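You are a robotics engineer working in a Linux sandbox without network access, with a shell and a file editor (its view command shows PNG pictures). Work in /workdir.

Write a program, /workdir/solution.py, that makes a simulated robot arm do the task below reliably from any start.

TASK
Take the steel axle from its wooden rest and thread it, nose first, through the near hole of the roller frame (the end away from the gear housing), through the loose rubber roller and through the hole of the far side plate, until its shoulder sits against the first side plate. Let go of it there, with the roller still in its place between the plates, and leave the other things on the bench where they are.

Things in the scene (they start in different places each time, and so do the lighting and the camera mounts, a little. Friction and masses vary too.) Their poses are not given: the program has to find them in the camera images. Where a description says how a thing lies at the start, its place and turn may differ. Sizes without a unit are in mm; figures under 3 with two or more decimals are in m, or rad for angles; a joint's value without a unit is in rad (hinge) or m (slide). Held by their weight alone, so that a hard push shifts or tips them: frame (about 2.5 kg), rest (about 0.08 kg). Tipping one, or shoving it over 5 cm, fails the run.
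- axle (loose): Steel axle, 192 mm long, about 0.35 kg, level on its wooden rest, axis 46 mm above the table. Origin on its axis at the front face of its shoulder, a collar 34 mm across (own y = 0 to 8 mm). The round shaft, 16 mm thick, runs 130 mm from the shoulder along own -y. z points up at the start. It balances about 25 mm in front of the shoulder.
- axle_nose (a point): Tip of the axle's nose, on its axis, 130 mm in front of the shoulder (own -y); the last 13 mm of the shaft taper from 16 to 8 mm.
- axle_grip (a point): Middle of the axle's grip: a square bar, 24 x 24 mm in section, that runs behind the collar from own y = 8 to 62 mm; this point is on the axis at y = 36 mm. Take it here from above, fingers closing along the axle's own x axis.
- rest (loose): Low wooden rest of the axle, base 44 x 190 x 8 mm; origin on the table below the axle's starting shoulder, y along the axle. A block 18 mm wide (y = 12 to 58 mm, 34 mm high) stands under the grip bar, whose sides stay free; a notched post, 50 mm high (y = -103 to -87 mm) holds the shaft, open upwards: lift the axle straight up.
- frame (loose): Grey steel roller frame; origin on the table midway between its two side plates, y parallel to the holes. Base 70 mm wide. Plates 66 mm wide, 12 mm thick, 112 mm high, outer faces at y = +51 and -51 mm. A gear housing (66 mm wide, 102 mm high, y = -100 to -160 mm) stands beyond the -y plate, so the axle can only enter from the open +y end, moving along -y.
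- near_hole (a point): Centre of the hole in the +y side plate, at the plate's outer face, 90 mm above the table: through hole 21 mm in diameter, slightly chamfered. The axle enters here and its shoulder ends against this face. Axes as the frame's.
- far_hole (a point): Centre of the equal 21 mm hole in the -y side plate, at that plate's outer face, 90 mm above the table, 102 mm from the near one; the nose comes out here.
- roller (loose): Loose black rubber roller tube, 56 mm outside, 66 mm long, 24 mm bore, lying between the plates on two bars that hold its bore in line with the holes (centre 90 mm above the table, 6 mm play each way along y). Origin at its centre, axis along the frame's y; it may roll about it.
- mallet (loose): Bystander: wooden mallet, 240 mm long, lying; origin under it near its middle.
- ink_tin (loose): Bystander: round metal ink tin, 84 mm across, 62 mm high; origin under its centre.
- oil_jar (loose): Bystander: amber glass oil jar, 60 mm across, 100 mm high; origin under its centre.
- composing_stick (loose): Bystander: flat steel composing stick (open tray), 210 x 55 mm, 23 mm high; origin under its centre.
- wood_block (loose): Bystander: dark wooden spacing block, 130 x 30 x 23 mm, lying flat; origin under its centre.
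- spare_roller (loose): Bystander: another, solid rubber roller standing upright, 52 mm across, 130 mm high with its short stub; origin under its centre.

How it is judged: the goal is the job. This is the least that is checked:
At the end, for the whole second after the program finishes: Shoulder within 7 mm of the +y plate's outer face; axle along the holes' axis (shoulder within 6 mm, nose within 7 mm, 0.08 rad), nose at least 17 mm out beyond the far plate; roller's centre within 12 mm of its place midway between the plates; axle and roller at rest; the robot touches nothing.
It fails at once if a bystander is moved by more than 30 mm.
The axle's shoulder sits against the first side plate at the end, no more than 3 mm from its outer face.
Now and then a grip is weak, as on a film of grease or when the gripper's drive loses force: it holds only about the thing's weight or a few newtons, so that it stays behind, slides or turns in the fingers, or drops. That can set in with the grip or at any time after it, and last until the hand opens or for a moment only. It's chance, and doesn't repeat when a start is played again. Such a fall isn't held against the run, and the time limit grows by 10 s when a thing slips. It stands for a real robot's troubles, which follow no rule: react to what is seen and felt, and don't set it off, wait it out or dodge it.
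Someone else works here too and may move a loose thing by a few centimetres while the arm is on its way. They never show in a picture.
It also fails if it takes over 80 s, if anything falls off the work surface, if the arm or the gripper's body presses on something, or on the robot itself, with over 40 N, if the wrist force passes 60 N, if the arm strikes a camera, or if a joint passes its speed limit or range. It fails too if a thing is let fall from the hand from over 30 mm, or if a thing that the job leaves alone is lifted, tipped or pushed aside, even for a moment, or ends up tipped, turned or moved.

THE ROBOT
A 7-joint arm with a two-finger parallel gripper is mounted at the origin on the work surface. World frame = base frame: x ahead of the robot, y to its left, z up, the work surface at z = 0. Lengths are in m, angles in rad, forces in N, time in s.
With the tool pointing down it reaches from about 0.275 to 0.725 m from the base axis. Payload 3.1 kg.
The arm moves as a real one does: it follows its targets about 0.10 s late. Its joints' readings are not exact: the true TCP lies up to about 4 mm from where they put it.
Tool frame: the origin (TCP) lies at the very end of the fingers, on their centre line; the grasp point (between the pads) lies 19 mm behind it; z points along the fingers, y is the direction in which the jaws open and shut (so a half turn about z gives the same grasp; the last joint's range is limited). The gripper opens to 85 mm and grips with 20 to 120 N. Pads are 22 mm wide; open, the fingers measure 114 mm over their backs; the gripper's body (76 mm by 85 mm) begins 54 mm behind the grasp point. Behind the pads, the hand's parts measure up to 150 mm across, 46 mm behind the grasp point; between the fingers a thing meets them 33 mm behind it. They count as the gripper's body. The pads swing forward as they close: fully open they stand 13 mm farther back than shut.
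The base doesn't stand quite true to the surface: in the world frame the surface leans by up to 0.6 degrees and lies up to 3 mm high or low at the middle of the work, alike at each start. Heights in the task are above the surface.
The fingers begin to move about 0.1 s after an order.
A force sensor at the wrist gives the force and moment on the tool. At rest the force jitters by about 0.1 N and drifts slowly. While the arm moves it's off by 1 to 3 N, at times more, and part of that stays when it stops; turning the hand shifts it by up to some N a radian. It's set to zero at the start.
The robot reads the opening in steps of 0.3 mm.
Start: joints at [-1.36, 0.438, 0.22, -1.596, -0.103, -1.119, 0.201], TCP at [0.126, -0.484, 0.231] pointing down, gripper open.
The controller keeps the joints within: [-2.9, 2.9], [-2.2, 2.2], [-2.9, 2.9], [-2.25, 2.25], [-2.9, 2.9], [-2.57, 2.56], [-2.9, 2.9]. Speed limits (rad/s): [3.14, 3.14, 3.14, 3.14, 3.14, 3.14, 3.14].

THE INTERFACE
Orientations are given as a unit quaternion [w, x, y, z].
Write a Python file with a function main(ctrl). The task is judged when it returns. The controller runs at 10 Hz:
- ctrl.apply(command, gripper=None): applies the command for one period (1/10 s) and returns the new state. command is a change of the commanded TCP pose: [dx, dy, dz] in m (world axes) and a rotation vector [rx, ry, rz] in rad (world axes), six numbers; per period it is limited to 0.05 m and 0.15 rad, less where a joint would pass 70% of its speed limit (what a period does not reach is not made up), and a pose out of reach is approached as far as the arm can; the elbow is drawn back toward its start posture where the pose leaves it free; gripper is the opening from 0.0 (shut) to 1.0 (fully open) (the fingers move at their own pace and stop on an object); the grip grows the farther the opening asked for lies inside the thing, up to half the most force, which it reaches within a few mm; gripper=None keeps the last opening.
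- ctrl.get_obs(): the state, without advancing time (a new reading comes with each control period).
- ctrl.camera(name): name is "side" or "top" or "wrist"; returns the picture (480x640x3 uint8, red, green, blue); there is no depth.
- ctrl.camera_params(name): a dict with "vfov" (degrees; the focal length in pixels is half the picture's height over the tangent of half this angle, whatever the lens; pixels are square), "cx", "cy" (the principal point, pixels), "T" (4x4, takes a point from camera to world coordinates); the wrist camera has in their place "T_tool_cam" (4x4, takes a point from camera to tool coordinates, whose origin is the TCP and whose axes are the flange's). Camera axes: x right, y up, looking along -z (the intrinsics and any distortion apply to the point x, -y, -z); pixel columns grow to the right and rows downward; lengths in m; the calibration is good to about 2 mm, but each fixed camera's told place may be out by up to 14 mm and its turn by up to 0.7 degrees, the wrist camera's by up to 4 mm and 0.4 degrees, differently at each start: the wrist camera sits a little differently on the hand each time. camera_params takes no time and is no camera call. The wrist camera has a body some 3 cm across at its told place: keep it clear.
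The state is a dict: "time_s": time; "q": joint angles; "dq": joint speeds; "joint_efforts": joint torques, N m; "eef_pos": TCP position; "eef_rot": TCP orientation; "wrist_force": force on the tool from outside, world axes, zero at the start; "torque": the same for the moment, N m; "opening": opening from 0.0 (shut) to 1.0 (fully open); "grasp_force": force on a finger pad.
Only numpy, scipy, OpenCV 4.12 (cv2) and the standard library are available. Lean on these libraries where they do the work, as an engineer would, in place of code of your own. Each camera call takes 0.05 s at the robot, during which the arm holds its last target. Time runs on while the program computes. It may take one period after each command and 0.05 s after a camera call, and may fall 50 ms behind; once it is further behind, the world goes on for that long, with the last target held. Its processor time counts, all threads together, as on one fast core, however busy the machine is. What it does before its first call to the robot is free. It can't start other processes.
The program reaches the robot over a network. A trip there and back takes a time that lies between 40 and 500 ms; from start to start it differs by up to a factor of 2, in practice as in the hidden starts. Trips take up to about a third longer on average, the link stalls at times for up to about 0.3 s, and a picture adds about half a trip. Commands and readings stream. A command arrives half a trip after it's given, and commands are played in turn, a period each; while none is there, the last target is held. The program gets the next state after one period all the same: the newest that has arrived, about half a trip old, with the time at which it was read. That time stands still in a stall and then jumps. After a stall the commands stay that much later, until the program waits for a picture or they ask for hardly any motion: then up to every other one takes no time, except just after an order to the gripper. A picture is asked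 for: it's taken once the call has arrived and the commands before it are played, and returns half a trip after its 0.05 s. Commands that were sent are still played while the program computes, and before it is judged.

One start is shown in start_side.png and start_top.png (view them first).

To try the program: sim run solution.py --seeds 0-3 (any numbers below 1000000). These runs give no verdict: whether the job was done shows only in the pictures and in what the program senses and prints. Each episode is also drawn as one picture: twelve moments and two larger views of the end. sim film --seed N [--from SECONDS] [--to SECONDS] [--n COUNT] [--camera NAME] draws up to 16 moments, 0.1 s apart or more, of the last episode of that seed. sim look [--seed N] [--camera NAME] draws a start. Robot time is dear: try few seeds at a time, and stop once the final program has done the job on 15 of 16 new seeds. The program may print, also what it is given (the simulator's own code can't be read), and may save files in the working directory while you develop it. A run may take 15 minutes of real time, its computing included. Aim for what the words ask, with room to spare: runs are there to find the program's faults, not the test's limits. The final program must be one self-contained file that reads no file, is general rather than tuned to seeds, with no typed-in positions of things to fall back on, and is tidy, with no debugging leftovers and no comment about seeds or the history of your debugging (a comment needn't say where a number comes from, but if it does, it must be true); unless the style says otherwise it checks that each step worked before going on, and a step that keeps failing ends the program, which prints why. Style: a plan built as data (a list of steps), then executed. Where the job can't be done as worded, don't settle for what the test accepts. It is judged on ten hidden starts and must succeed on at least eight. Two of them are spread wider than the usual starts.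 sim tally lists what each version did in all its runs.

View /workdir/start_side.png

View /workdir/start_top.png

```bash
cd /workdir; ls -la; sim --help; nproc; python3 -V; python3 -c "import scipy, cv2, numpy; print(scipy.__version__, cv2.__version__, numpy.__version__)"
```

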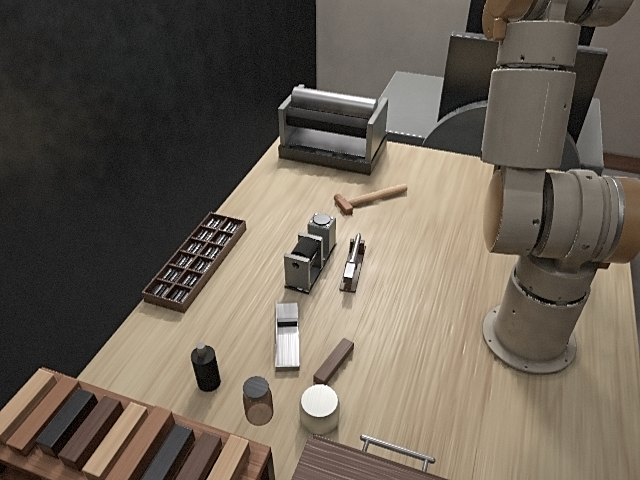

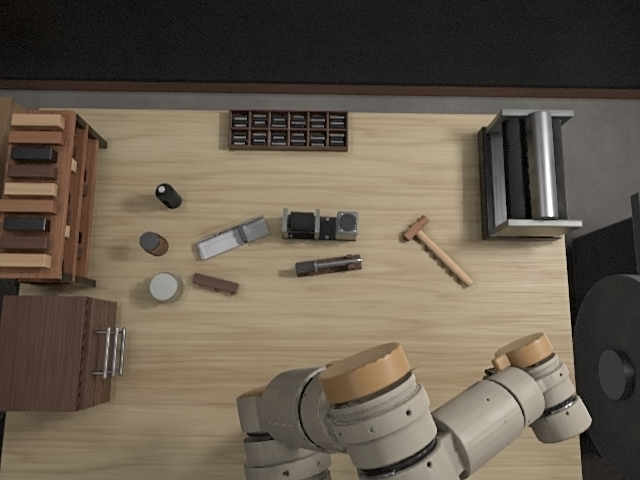

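```text
total 872
drwxr-xr-x  3 agent agent   4096 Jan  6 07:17 .
drwxr-xr-x 23 root  root    4096 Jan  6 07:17 ..
drwxr-xr-x  2 agent agent   4096 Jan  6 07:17 pics
-rw-r--r--  1 agent agent 468999 Jan  1  1970 start_side.png
-rw-r--r--  1 agent agent 407909 Jan  1  1970 start_top.png
usage: sim [-h] {run,look,film,tally} ...

positional arguments:
  {run,look,film,tally}

options:
  -h, --help            show this help message and exit
4
Python 3.13.15
1.16.1 4.12.0 2.3.5
```

```bash
cd /workdir; for c in run look film tally; do sim $c --help; done; for s in 0 1 2 3 4 5; do sim look --seed $s --camera top; done; sim look --seed 0 --camera wrist; ls pics
```

```text
usage: sim run [-h] [--seeds SEEDS] [--film] program

positional arguments:
  program

options:
  -h, --help     show this help message and exit
  --seeds SEEDS
  --film
usage: sim look [-h] [--seed SEED] [--camera CAMERA]

options:
  -h, --help       show this help message and exit
  --seed SEED
  --camera CAMERA
usage: sim film [-h] [--seed SEED] [--from START] [--to STOP] [--n N]
                [--camera CAMERA]

options:
  -h, --help       show this help message and exit
  --seed SEED
  --from START
  --to STOP
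  --n N
  --camera CAMERA
usage: sim tally [-h] [program]

positional arguments:
  program

options:
  -h, --help  show this help message and exit
picture: /workdir/pics/look_1.png
picture: /workdir/pics/look_2.png
picture: /workdir/pics/look_3.png
picture: /workdir/pics/look_4.png
picture: /workdir/pics/look_5.png
picture: /workdir/pics/look_6.png
picture: /workdir/pics/look_7.png
look_1.png
look_2.png
look_3.png
look_4.png
look_5.png
look_6.png
look_7.png
```

```bash
cd /workdir; python3 -c "
import cv2,numpy as np
ims=[cv2.imread(f'pics/look_{i}.png') for i in range(1,8)]
print([i.shape for i in ims])
cv2.imwrite('m.png',np.vstack([np.hstack(ims[0:3]),np.hstack(ims[3:6])]))"
```

View /workdir/m.png

View /workdir/pics/look_7.png

```text
[(480, 640, 3), (480, 640, 3), (480, 640, 3), (480, 640, 3), (480, 640, 3), (480, 640, 3), (480, 640, 3)]
```

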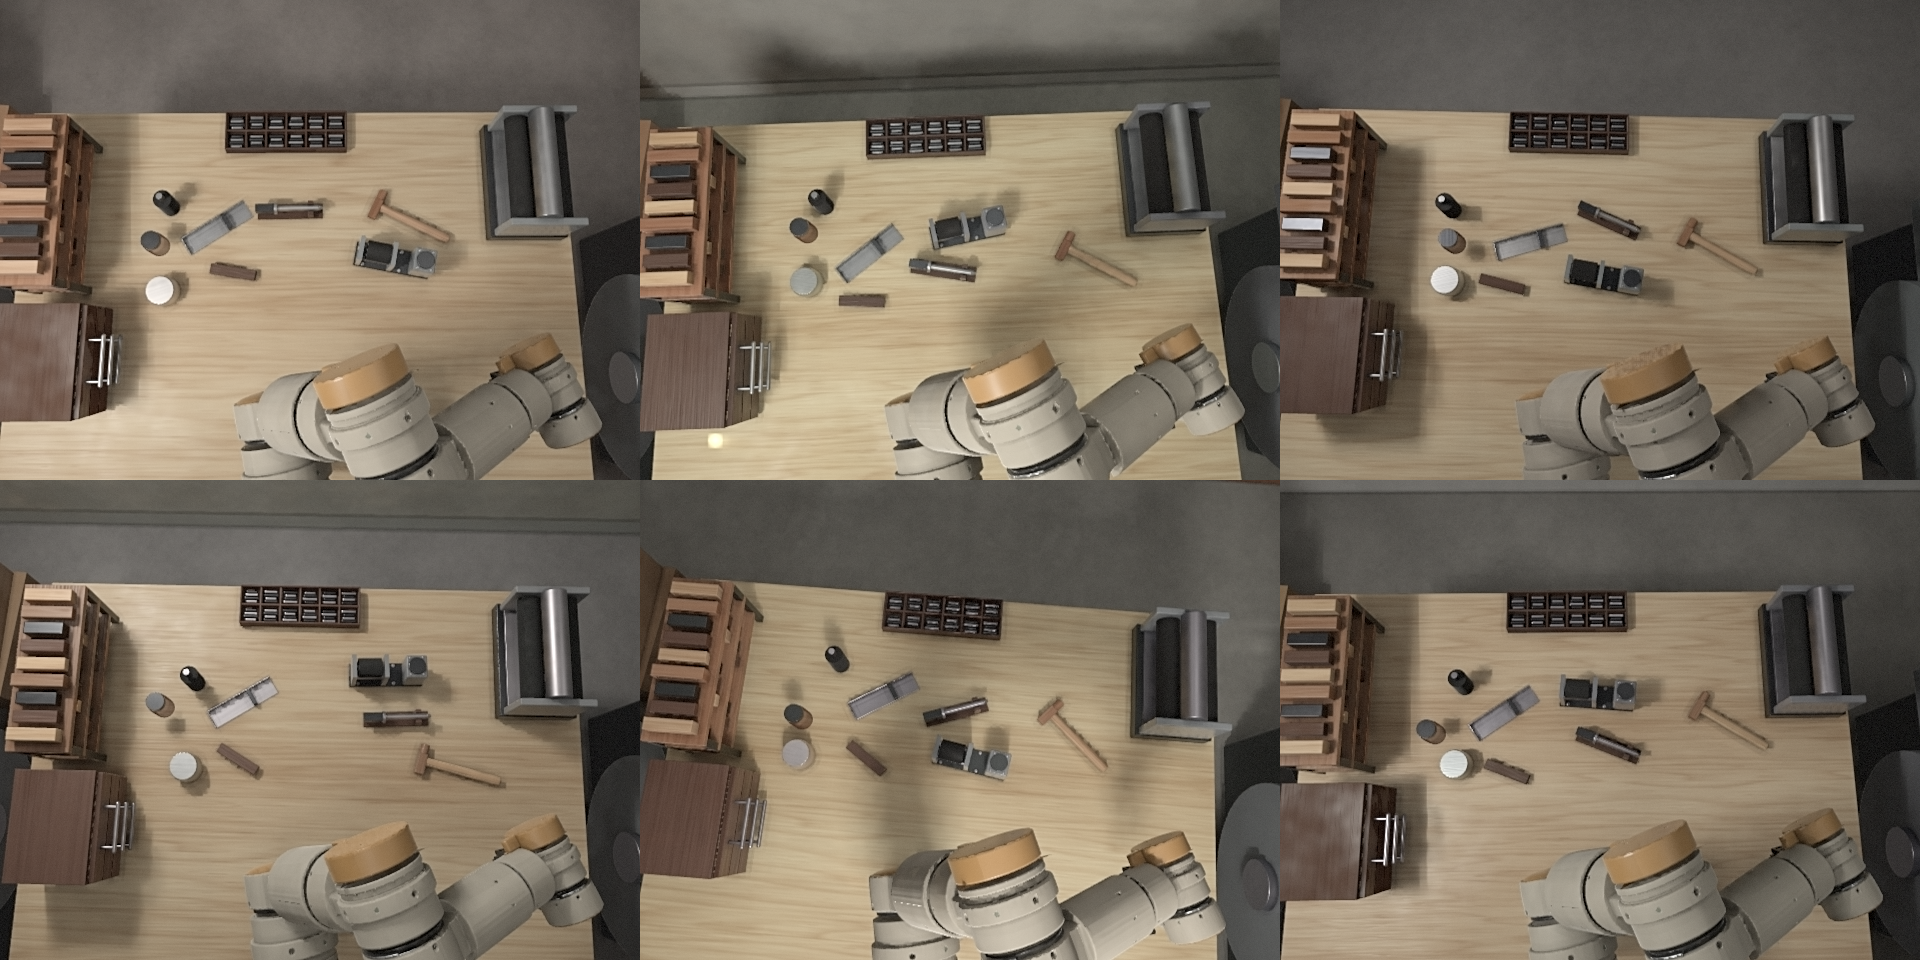

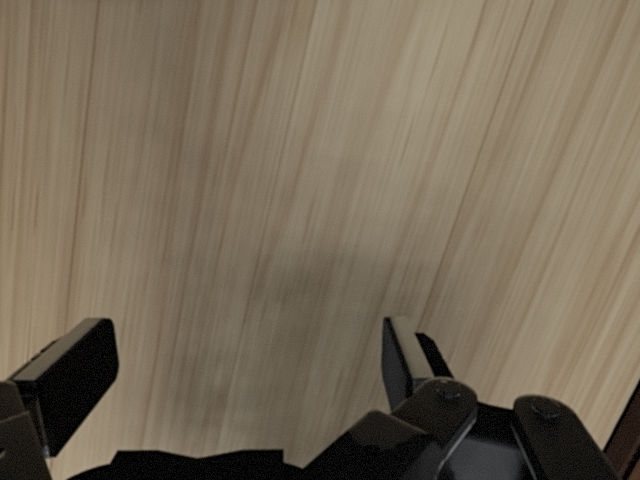

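```bash
cd /workdir; mkdir -p d; cat > probe.py <<'E'
import numpy as np, cv2, pickle, time
np.set_printoptions(precision=4,suppress=True)
def main(ctrl):
    o=ctrl.get_obs(); print(o)
    for n in ("top","side","wrist"):
        print(n,ctrl.camera_params(n))
    for n in ("top","side","wrist"):
        ctrl.camera(n); print(ctrl.get_obs()['time_s'])
    for i in range(12):
        o=ctrl.apply([0.01 if i<5 else 0,0,0,0,0,0]); print(o['time_s'],o['eef_pos'],o['wrist_force'])
E
sim run probe.py --seeds 0
```

```text
seed 0: ran (3.6 s)
  peaks (forces smoothed over 0.04 s; joint_speed as a share of its limit): {'wrist_N': 1.67, 'joint_speed': 0.07}
  printed:
    {'time_s': 0.0, 'q': array([-1.3596,  0.4452,  0.2206, -1.6017, -0.1017, -1.1194,  0.2013]), 'dq': array([-0.0095, -0.0035, -0.009 ,  0.0022, -0.003 ,  0.0005,  0.    ]), 'joint_efforts': array([ -0.2457, -62.3018,  -3.5072,  20.7732,  -1.8573,  -0.0521,
             0.0088]), 'eef_pos': array([ 0.1257, -0.4798,  0.2258]), 'eef_rot': array([-0.0044,  0.7915, -0.6111, -0.005 ]), 'wrist_force': array([0., 0., 0.]), 'torque': array([-0.0032, -0.0021, -0.0049]), 'grasp_force': 0.0, 'opening': 1.0012177985948476}
    top {'vfov': 47.57138467248946, 'cx': 319.2972293851524, 'cy': 236.8497666775916, 'T': array([[-0.013 ,  0.9811, -0.1931,  0.2644],
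           [-0.9999, -0.0133, -0.0002, -0.0681],
           [-0.0027,  0.1931,  0.9812,  1.553 ],
           [ 0.    ,  0.    ,  0.    ,  1.    ]])}
    side {'vfov': 48.097604417589245, 'cx': 318.57548190076636, 'cy': 249.25762990218047, 'T': array([[-0.9402,  0.2325, -0.2489,  0.2018],
           [-0.3402, -0.6062,  0.7189,  0.9407],
           [ 0.0162,  0.7606,  0.6491,  0.9712],
           [ 0.    ,  0.    ,  0.    ,  1.    ]])}
    wrist {'vfov': 57.37135392740013, 'cx': 318.26309494714434, 'cy': 241.16360672156318, 'T_tool_cam': array([[ 0.0004,  0.9644,  0.2645,  0.0674],
           [ 1.    , -0.0002, -0.0007,  0.0231],
           [-0.0007,  0.2645, -0.9644, -0.1413],
           [ 0.    ,  0.    ,  0.    ,  1.    ]])}
    0.2417
    0.575
    0.9083
    1.0083 [ 0.1256 -0.4799  0.2258] [-0.0869 -0.096  -0.1423]
    1.1083 [ 0.1256 -0.4799  0.2258] [-0.0318 -0.1122 -0.0125]
    1.2083 [ 0.1258 -0.4798  0.2259] [-1.3341  0.3673 -0.4209]
    1.3083 [ 0.1351 -0.4817  0.2283] [-1.4619  0.3674 -0.248 ]
    1.4083 [ 0.1477 -0.4834  0.231 ] [0.0303 0.5566 0.0411]
    1.5083 [ 0.1583 -0.4833  0.2311] [ 0.2263  0.355  -0.2031]
    1.6083 [ 0.1682 -0.4834  0.2309] [-0.2226  0.7525  0.3395]
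    1.7083 [ 0.1772 -0.4834  0.2309] [ 1.6182  0.1788 -0.034 ]
    1.8083 [ 0.1769 -0.4835  0.231 ] [-0.8977  0.1536 -0.1249]
    1.9083 [ 0.1774 -0.4833  0.2309] [ 0.4021  0.1018 -0.2202]
    2.0083 [ 0.177  -0.4834  0.2309] [-0.2513  0.0906 -0.0519]
    2.1083 [ 0.1771 -0.4835  0.231 ] [-0.3418  0.1422 -0.0123]
seed 0 drawn, picture: /workdir/pics/film_1_0.png
1 run
```

```bash
cd /workdir; time (for s in $(seq 6 29); do sim look --seed $s --camera top >/dev/null; done); python3 -c "
import cv2,numpy as np
ims=[cv2.imread(f'pics/look_{i}.png')[90:370,90:530] for i in range(8,32)]
cv2.imwrite('m.png',np.vstack([np.hstack(ims[i:i+4]) for i in range(0,24,4)]))"
```

View /workdir/m.png

```text

real	1m35.054s
user	0m0.772s
sys	0m0.439s
```

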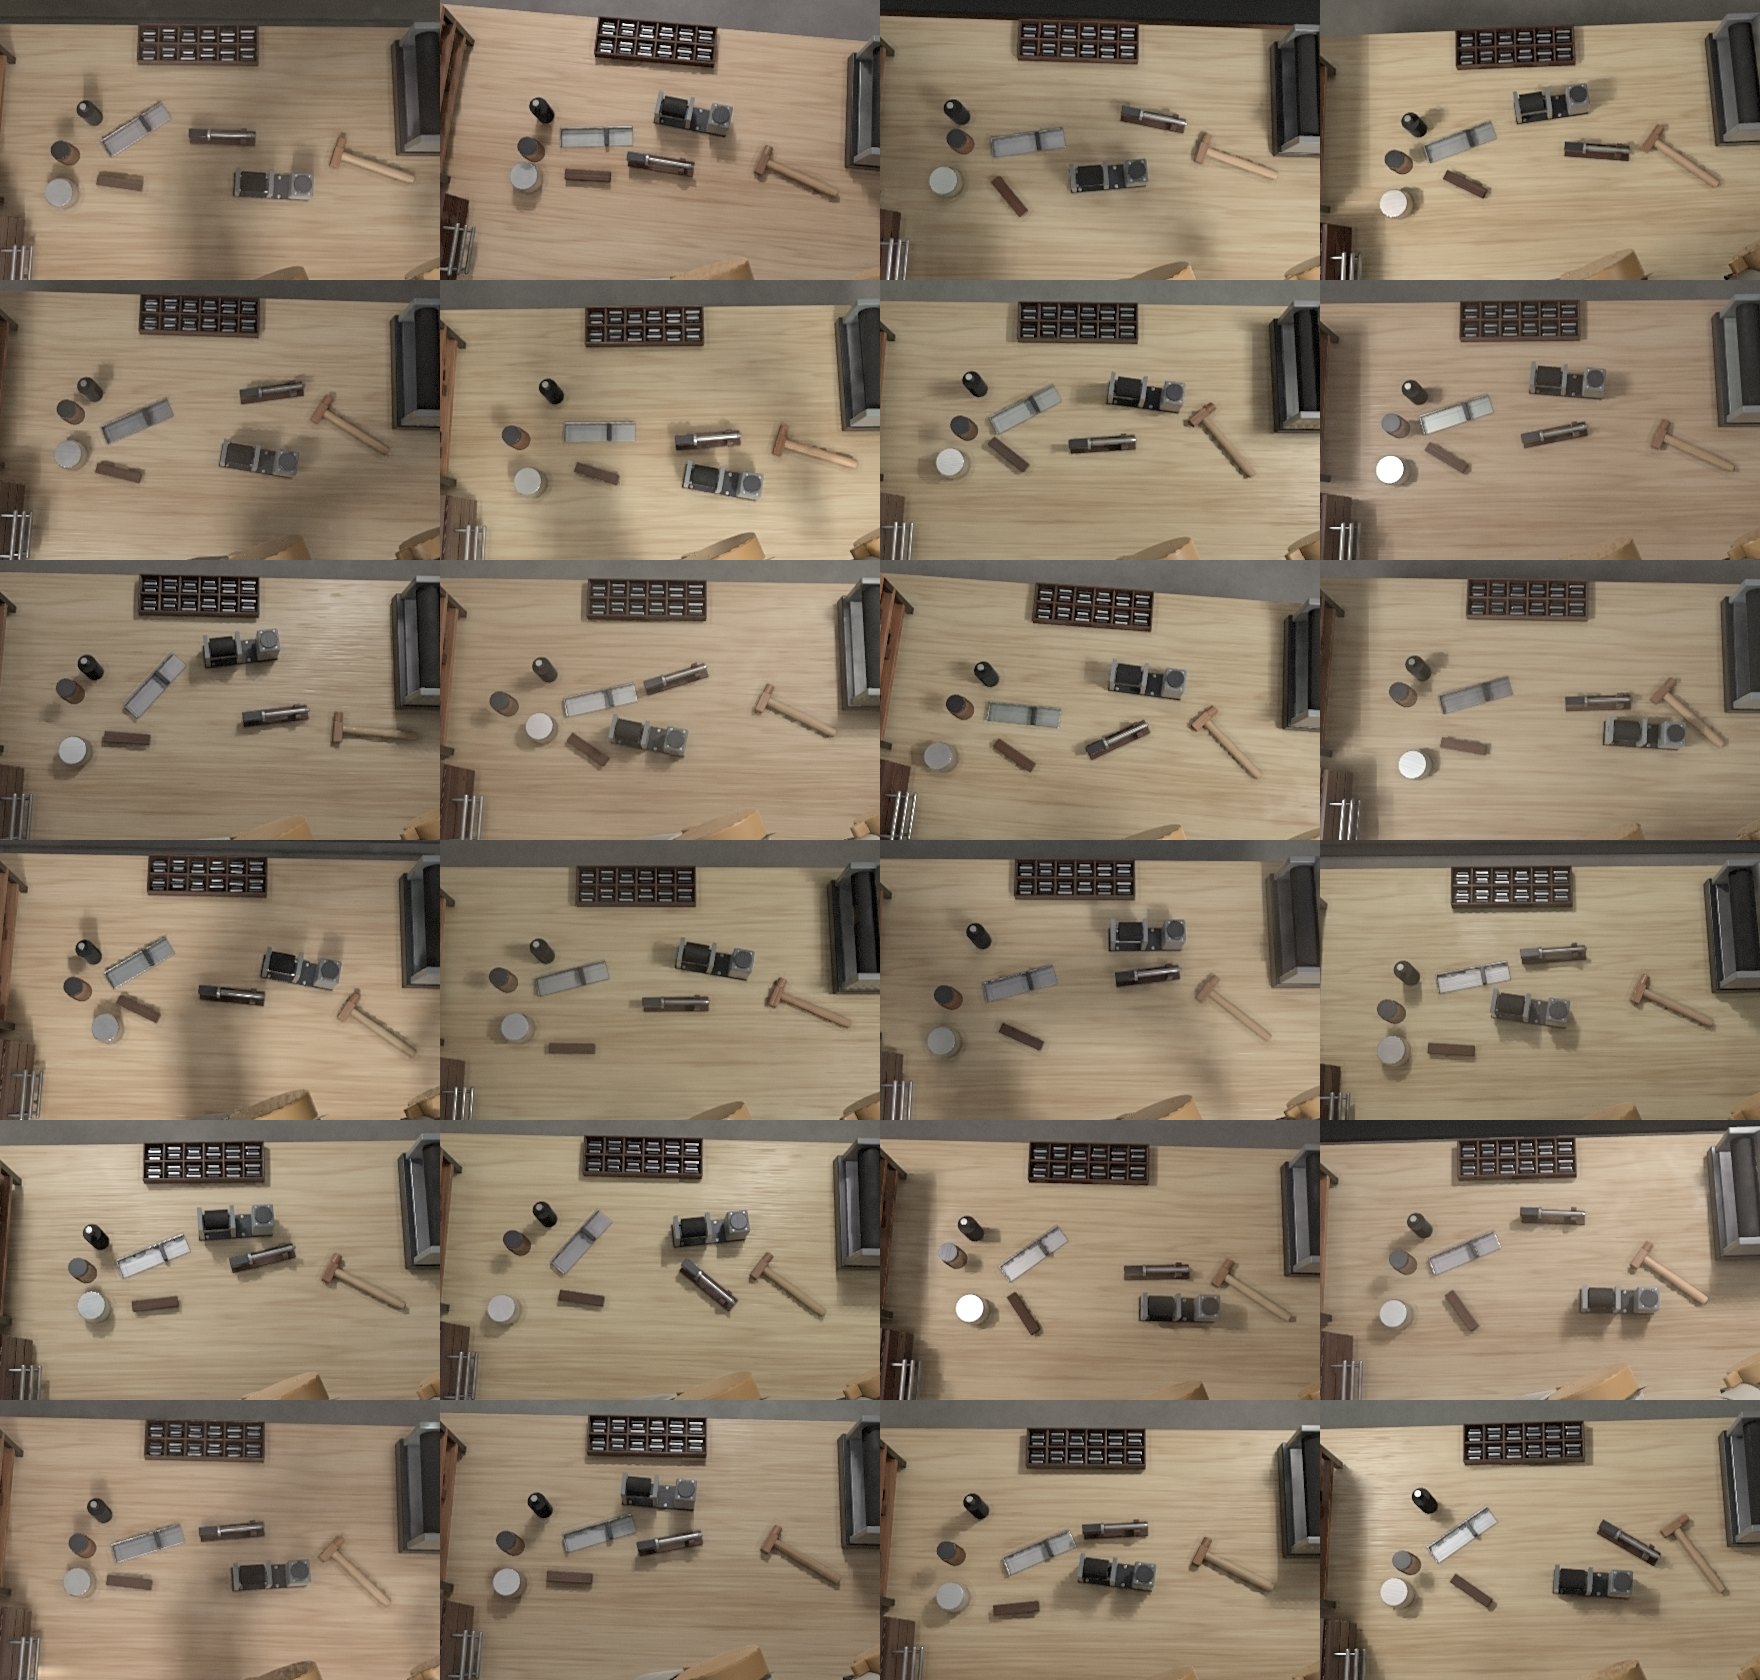

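```bash
cd /workdir; cat > probe.py <<'E'
import numpy as np, cv2, pickle, time
from scipy.spatial.transform import Rotation as Rot
np.set_printoptions(precision=4,suppress=True)
def pose(o):
    T=np.eye(4); q=o['eef_rot']; T[:3,:3]=Rot.from_quat([q[1],q[2],q[3],q[0]]).as_matrix(); T[:3,3]=o['eef_pos']; return T
def down(yaw):
    c,s=np.cos(yaw),np.sin(yaw); return np.array([[s,-c,0],[-c,-s,0],[0,0,-1.]]).T
def main(ctrl):
    log=[]; shots=[]
    P={n:ctrl.camera_params(n) for n in ("top","side","wrist")}
    def bp(u,v,z):
        p=P['top'];f=240/np.tan(np.radians(p['vfov']/2)); d=p['T'][:3,:3]@[(u-p['cx'])/f,-(v-p['cy'])/f,-1]; return p['T'][:3,3]+d*(z-p['T'][2,3])/d[2]
    def shot(n,tag):
        im=ctrl.camera(n); o=ctrl.get_obs(); shots.append((tag,n,im,o)); 
    T=pose(ctrl.get_obs()); cur=[T[:3,3].copy(),T[:3,:3].copy()]
    def ap(c,g=None):
        o=ctrl.apply(c,g); log.append((cur[0].copy(),cur[1].copy(),o)); return o
    def go(p,R,v=0.25,g=None,settle=8):
        dp=np.array(p)-cur[0]; dr=Rot.from_matrix(R@cur[1].T).as_rotvec()
        n=int(max(np.linalg.norm(dp)/v*15,np.linalg.norm(dr)/0.8*15,3))
        s=np.linspace(0,1,n+1); s=s*s*(3-2*s)
        for d in np.diff(s):
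            cur[0]=cur[0]+dp*d; cur[1]=Rot.from_rotvec(dr*d).as_matrix()@cur[1]
            ap(np.r_[dp*d,dr*d],g)
        for i in range(settle): o=ap(np.zeros(6),g)
        print('err',(pose(o)[:3,3]-cur[0])*1000,Rot.from_matrix(pose(o)[:3,:3]@cur[1].T).as_rotvec(),o['wrist_force'],o['torque'],o['opening'],o['grasp_force'])
    shot('top','t');shot('side','s')
    F=bp(378,252,.11); A=bp(265,209,.05); print(F,A)
    fy=-0.18; ay=0
    go(F*[1,1,0]+[0,0,.25],down(fy)); shot('wrist','f1')
    go(F*[1,1,0]+[0,0.05,.15],down(fy)); shot('wrist','f2')
    go(F*[1,1,0]+[0,0.0,.15],down(fy)); shot('wrist','f3')
    go(F*[1,1,0]+[0,0.12,.15],down(fy)); shot('wrist','f4')
    go(F*[1,1,0]+[0,0.14,.15],Rot.from_rotvec([-.5,0,0]).as_matrix()@down(fy)); shot('wrist','f5')
    go(A*[1,1,0]+[0,-.05,.2],down(ay),g=0.6); shot('wrist','a1')
    go(A*[1,1,0]+[0,0,.1],down(ay)); shot('wrist','a2')
    go(A*[1,1,0]+[0,0,.1],down(ay),g=0.28); shot('wrist','a3')
    shot('top','t');shot('side','s')
    pickle.dump((P,shots,log),open('d/p0.pkl','wb'))
E
sim run probe.py --seeds 0; python3 -c "
import pickle,cv2,numpy as np
P,s,l=pickle.load(open('d/p0.pkl','rb'))
ims=[x[2][...,::-1] for x in s[2:11]]
cv2.imwrite('m.png',np.vstack([np.hstack(ims[i:i+3]) for i in range(0,9,3)]))"
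```

View /workdir/m.png

```text
seed 0: ran (18.99 s, 0.05 s of it while the program computed)
  peaks (forces smoothed over 0.04 s; joint_speed as a share of its limit): {'wrist_N': 2.39, 'joint_speed': 0.33}
  printed:
    [ 0.5047 -0.225   0.11  ] [0.6429 0.0854 0.05  ]
    err [ 0.5409 -4.0334  5.5605] [-0.0136  0.0032 -0.0016] [-0.0411 -0.0489  0.1273] [0.0203 0.0001 0.0059] 1.0012177985948476 0.0
    err [ 0.5155 -4.5851  5.9011] [-0.014   0.0029 -0.0025] [ 0.2835  0.0917 -0.116 ] [0.0224 0.0115 0.0015] 1.0012177985948476 0.0
    err [ 0.5298 -3.312   4.7238] [-0.0113  0.0036 -0.0004] [ 0.1258  0.2883 -0.1349] [ 0.0436 -0.0123 -0.0011] 1.0012177985948476 0.0
    err [ 0.0738 -4.7696  6.1394] [-0.0135  0.0027 -0.0037] [-0.0477  0.0465  0.0722] [ 0.0362 -0.0013 -0.0069] 1.0012177985948476 0.0
    err [ 1.2035 -2.5025  5.302 ] [-0.012   0.0014 -0.0001] [ 0.1758 -0.3884 -0.3863] [0.4707 0.0068 0.0201] 1.0012177985948476 0.0
    err [ 0.1059 -5.4093  5.5327] [-0.0141  0.0013 -0.0028] [-0.0057 -0.086  -0.0154] [ 0.0235  0.0157 -0.0082] 0.5995316159250584 0.0
    err [ 0.3146 -4.4692  5.001 ] [-0.0135  0.0017 -0.0022] [-0.1137 -0.0148 -0.1034] [ 0.0319  0.0136 -0.0017] 0.5995316159250584 0.0
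    err [-0.2952 -4.0127  5.0415] [-0.0136  0.0021 -0.0004] [-0.1709  0.3556  0.0061] [0.0277 0.0069 0.0086] 0.2787822014051522 0.0
seed 0 drawn, picture: /workdir/pics/film_2_0.png
1 run
```

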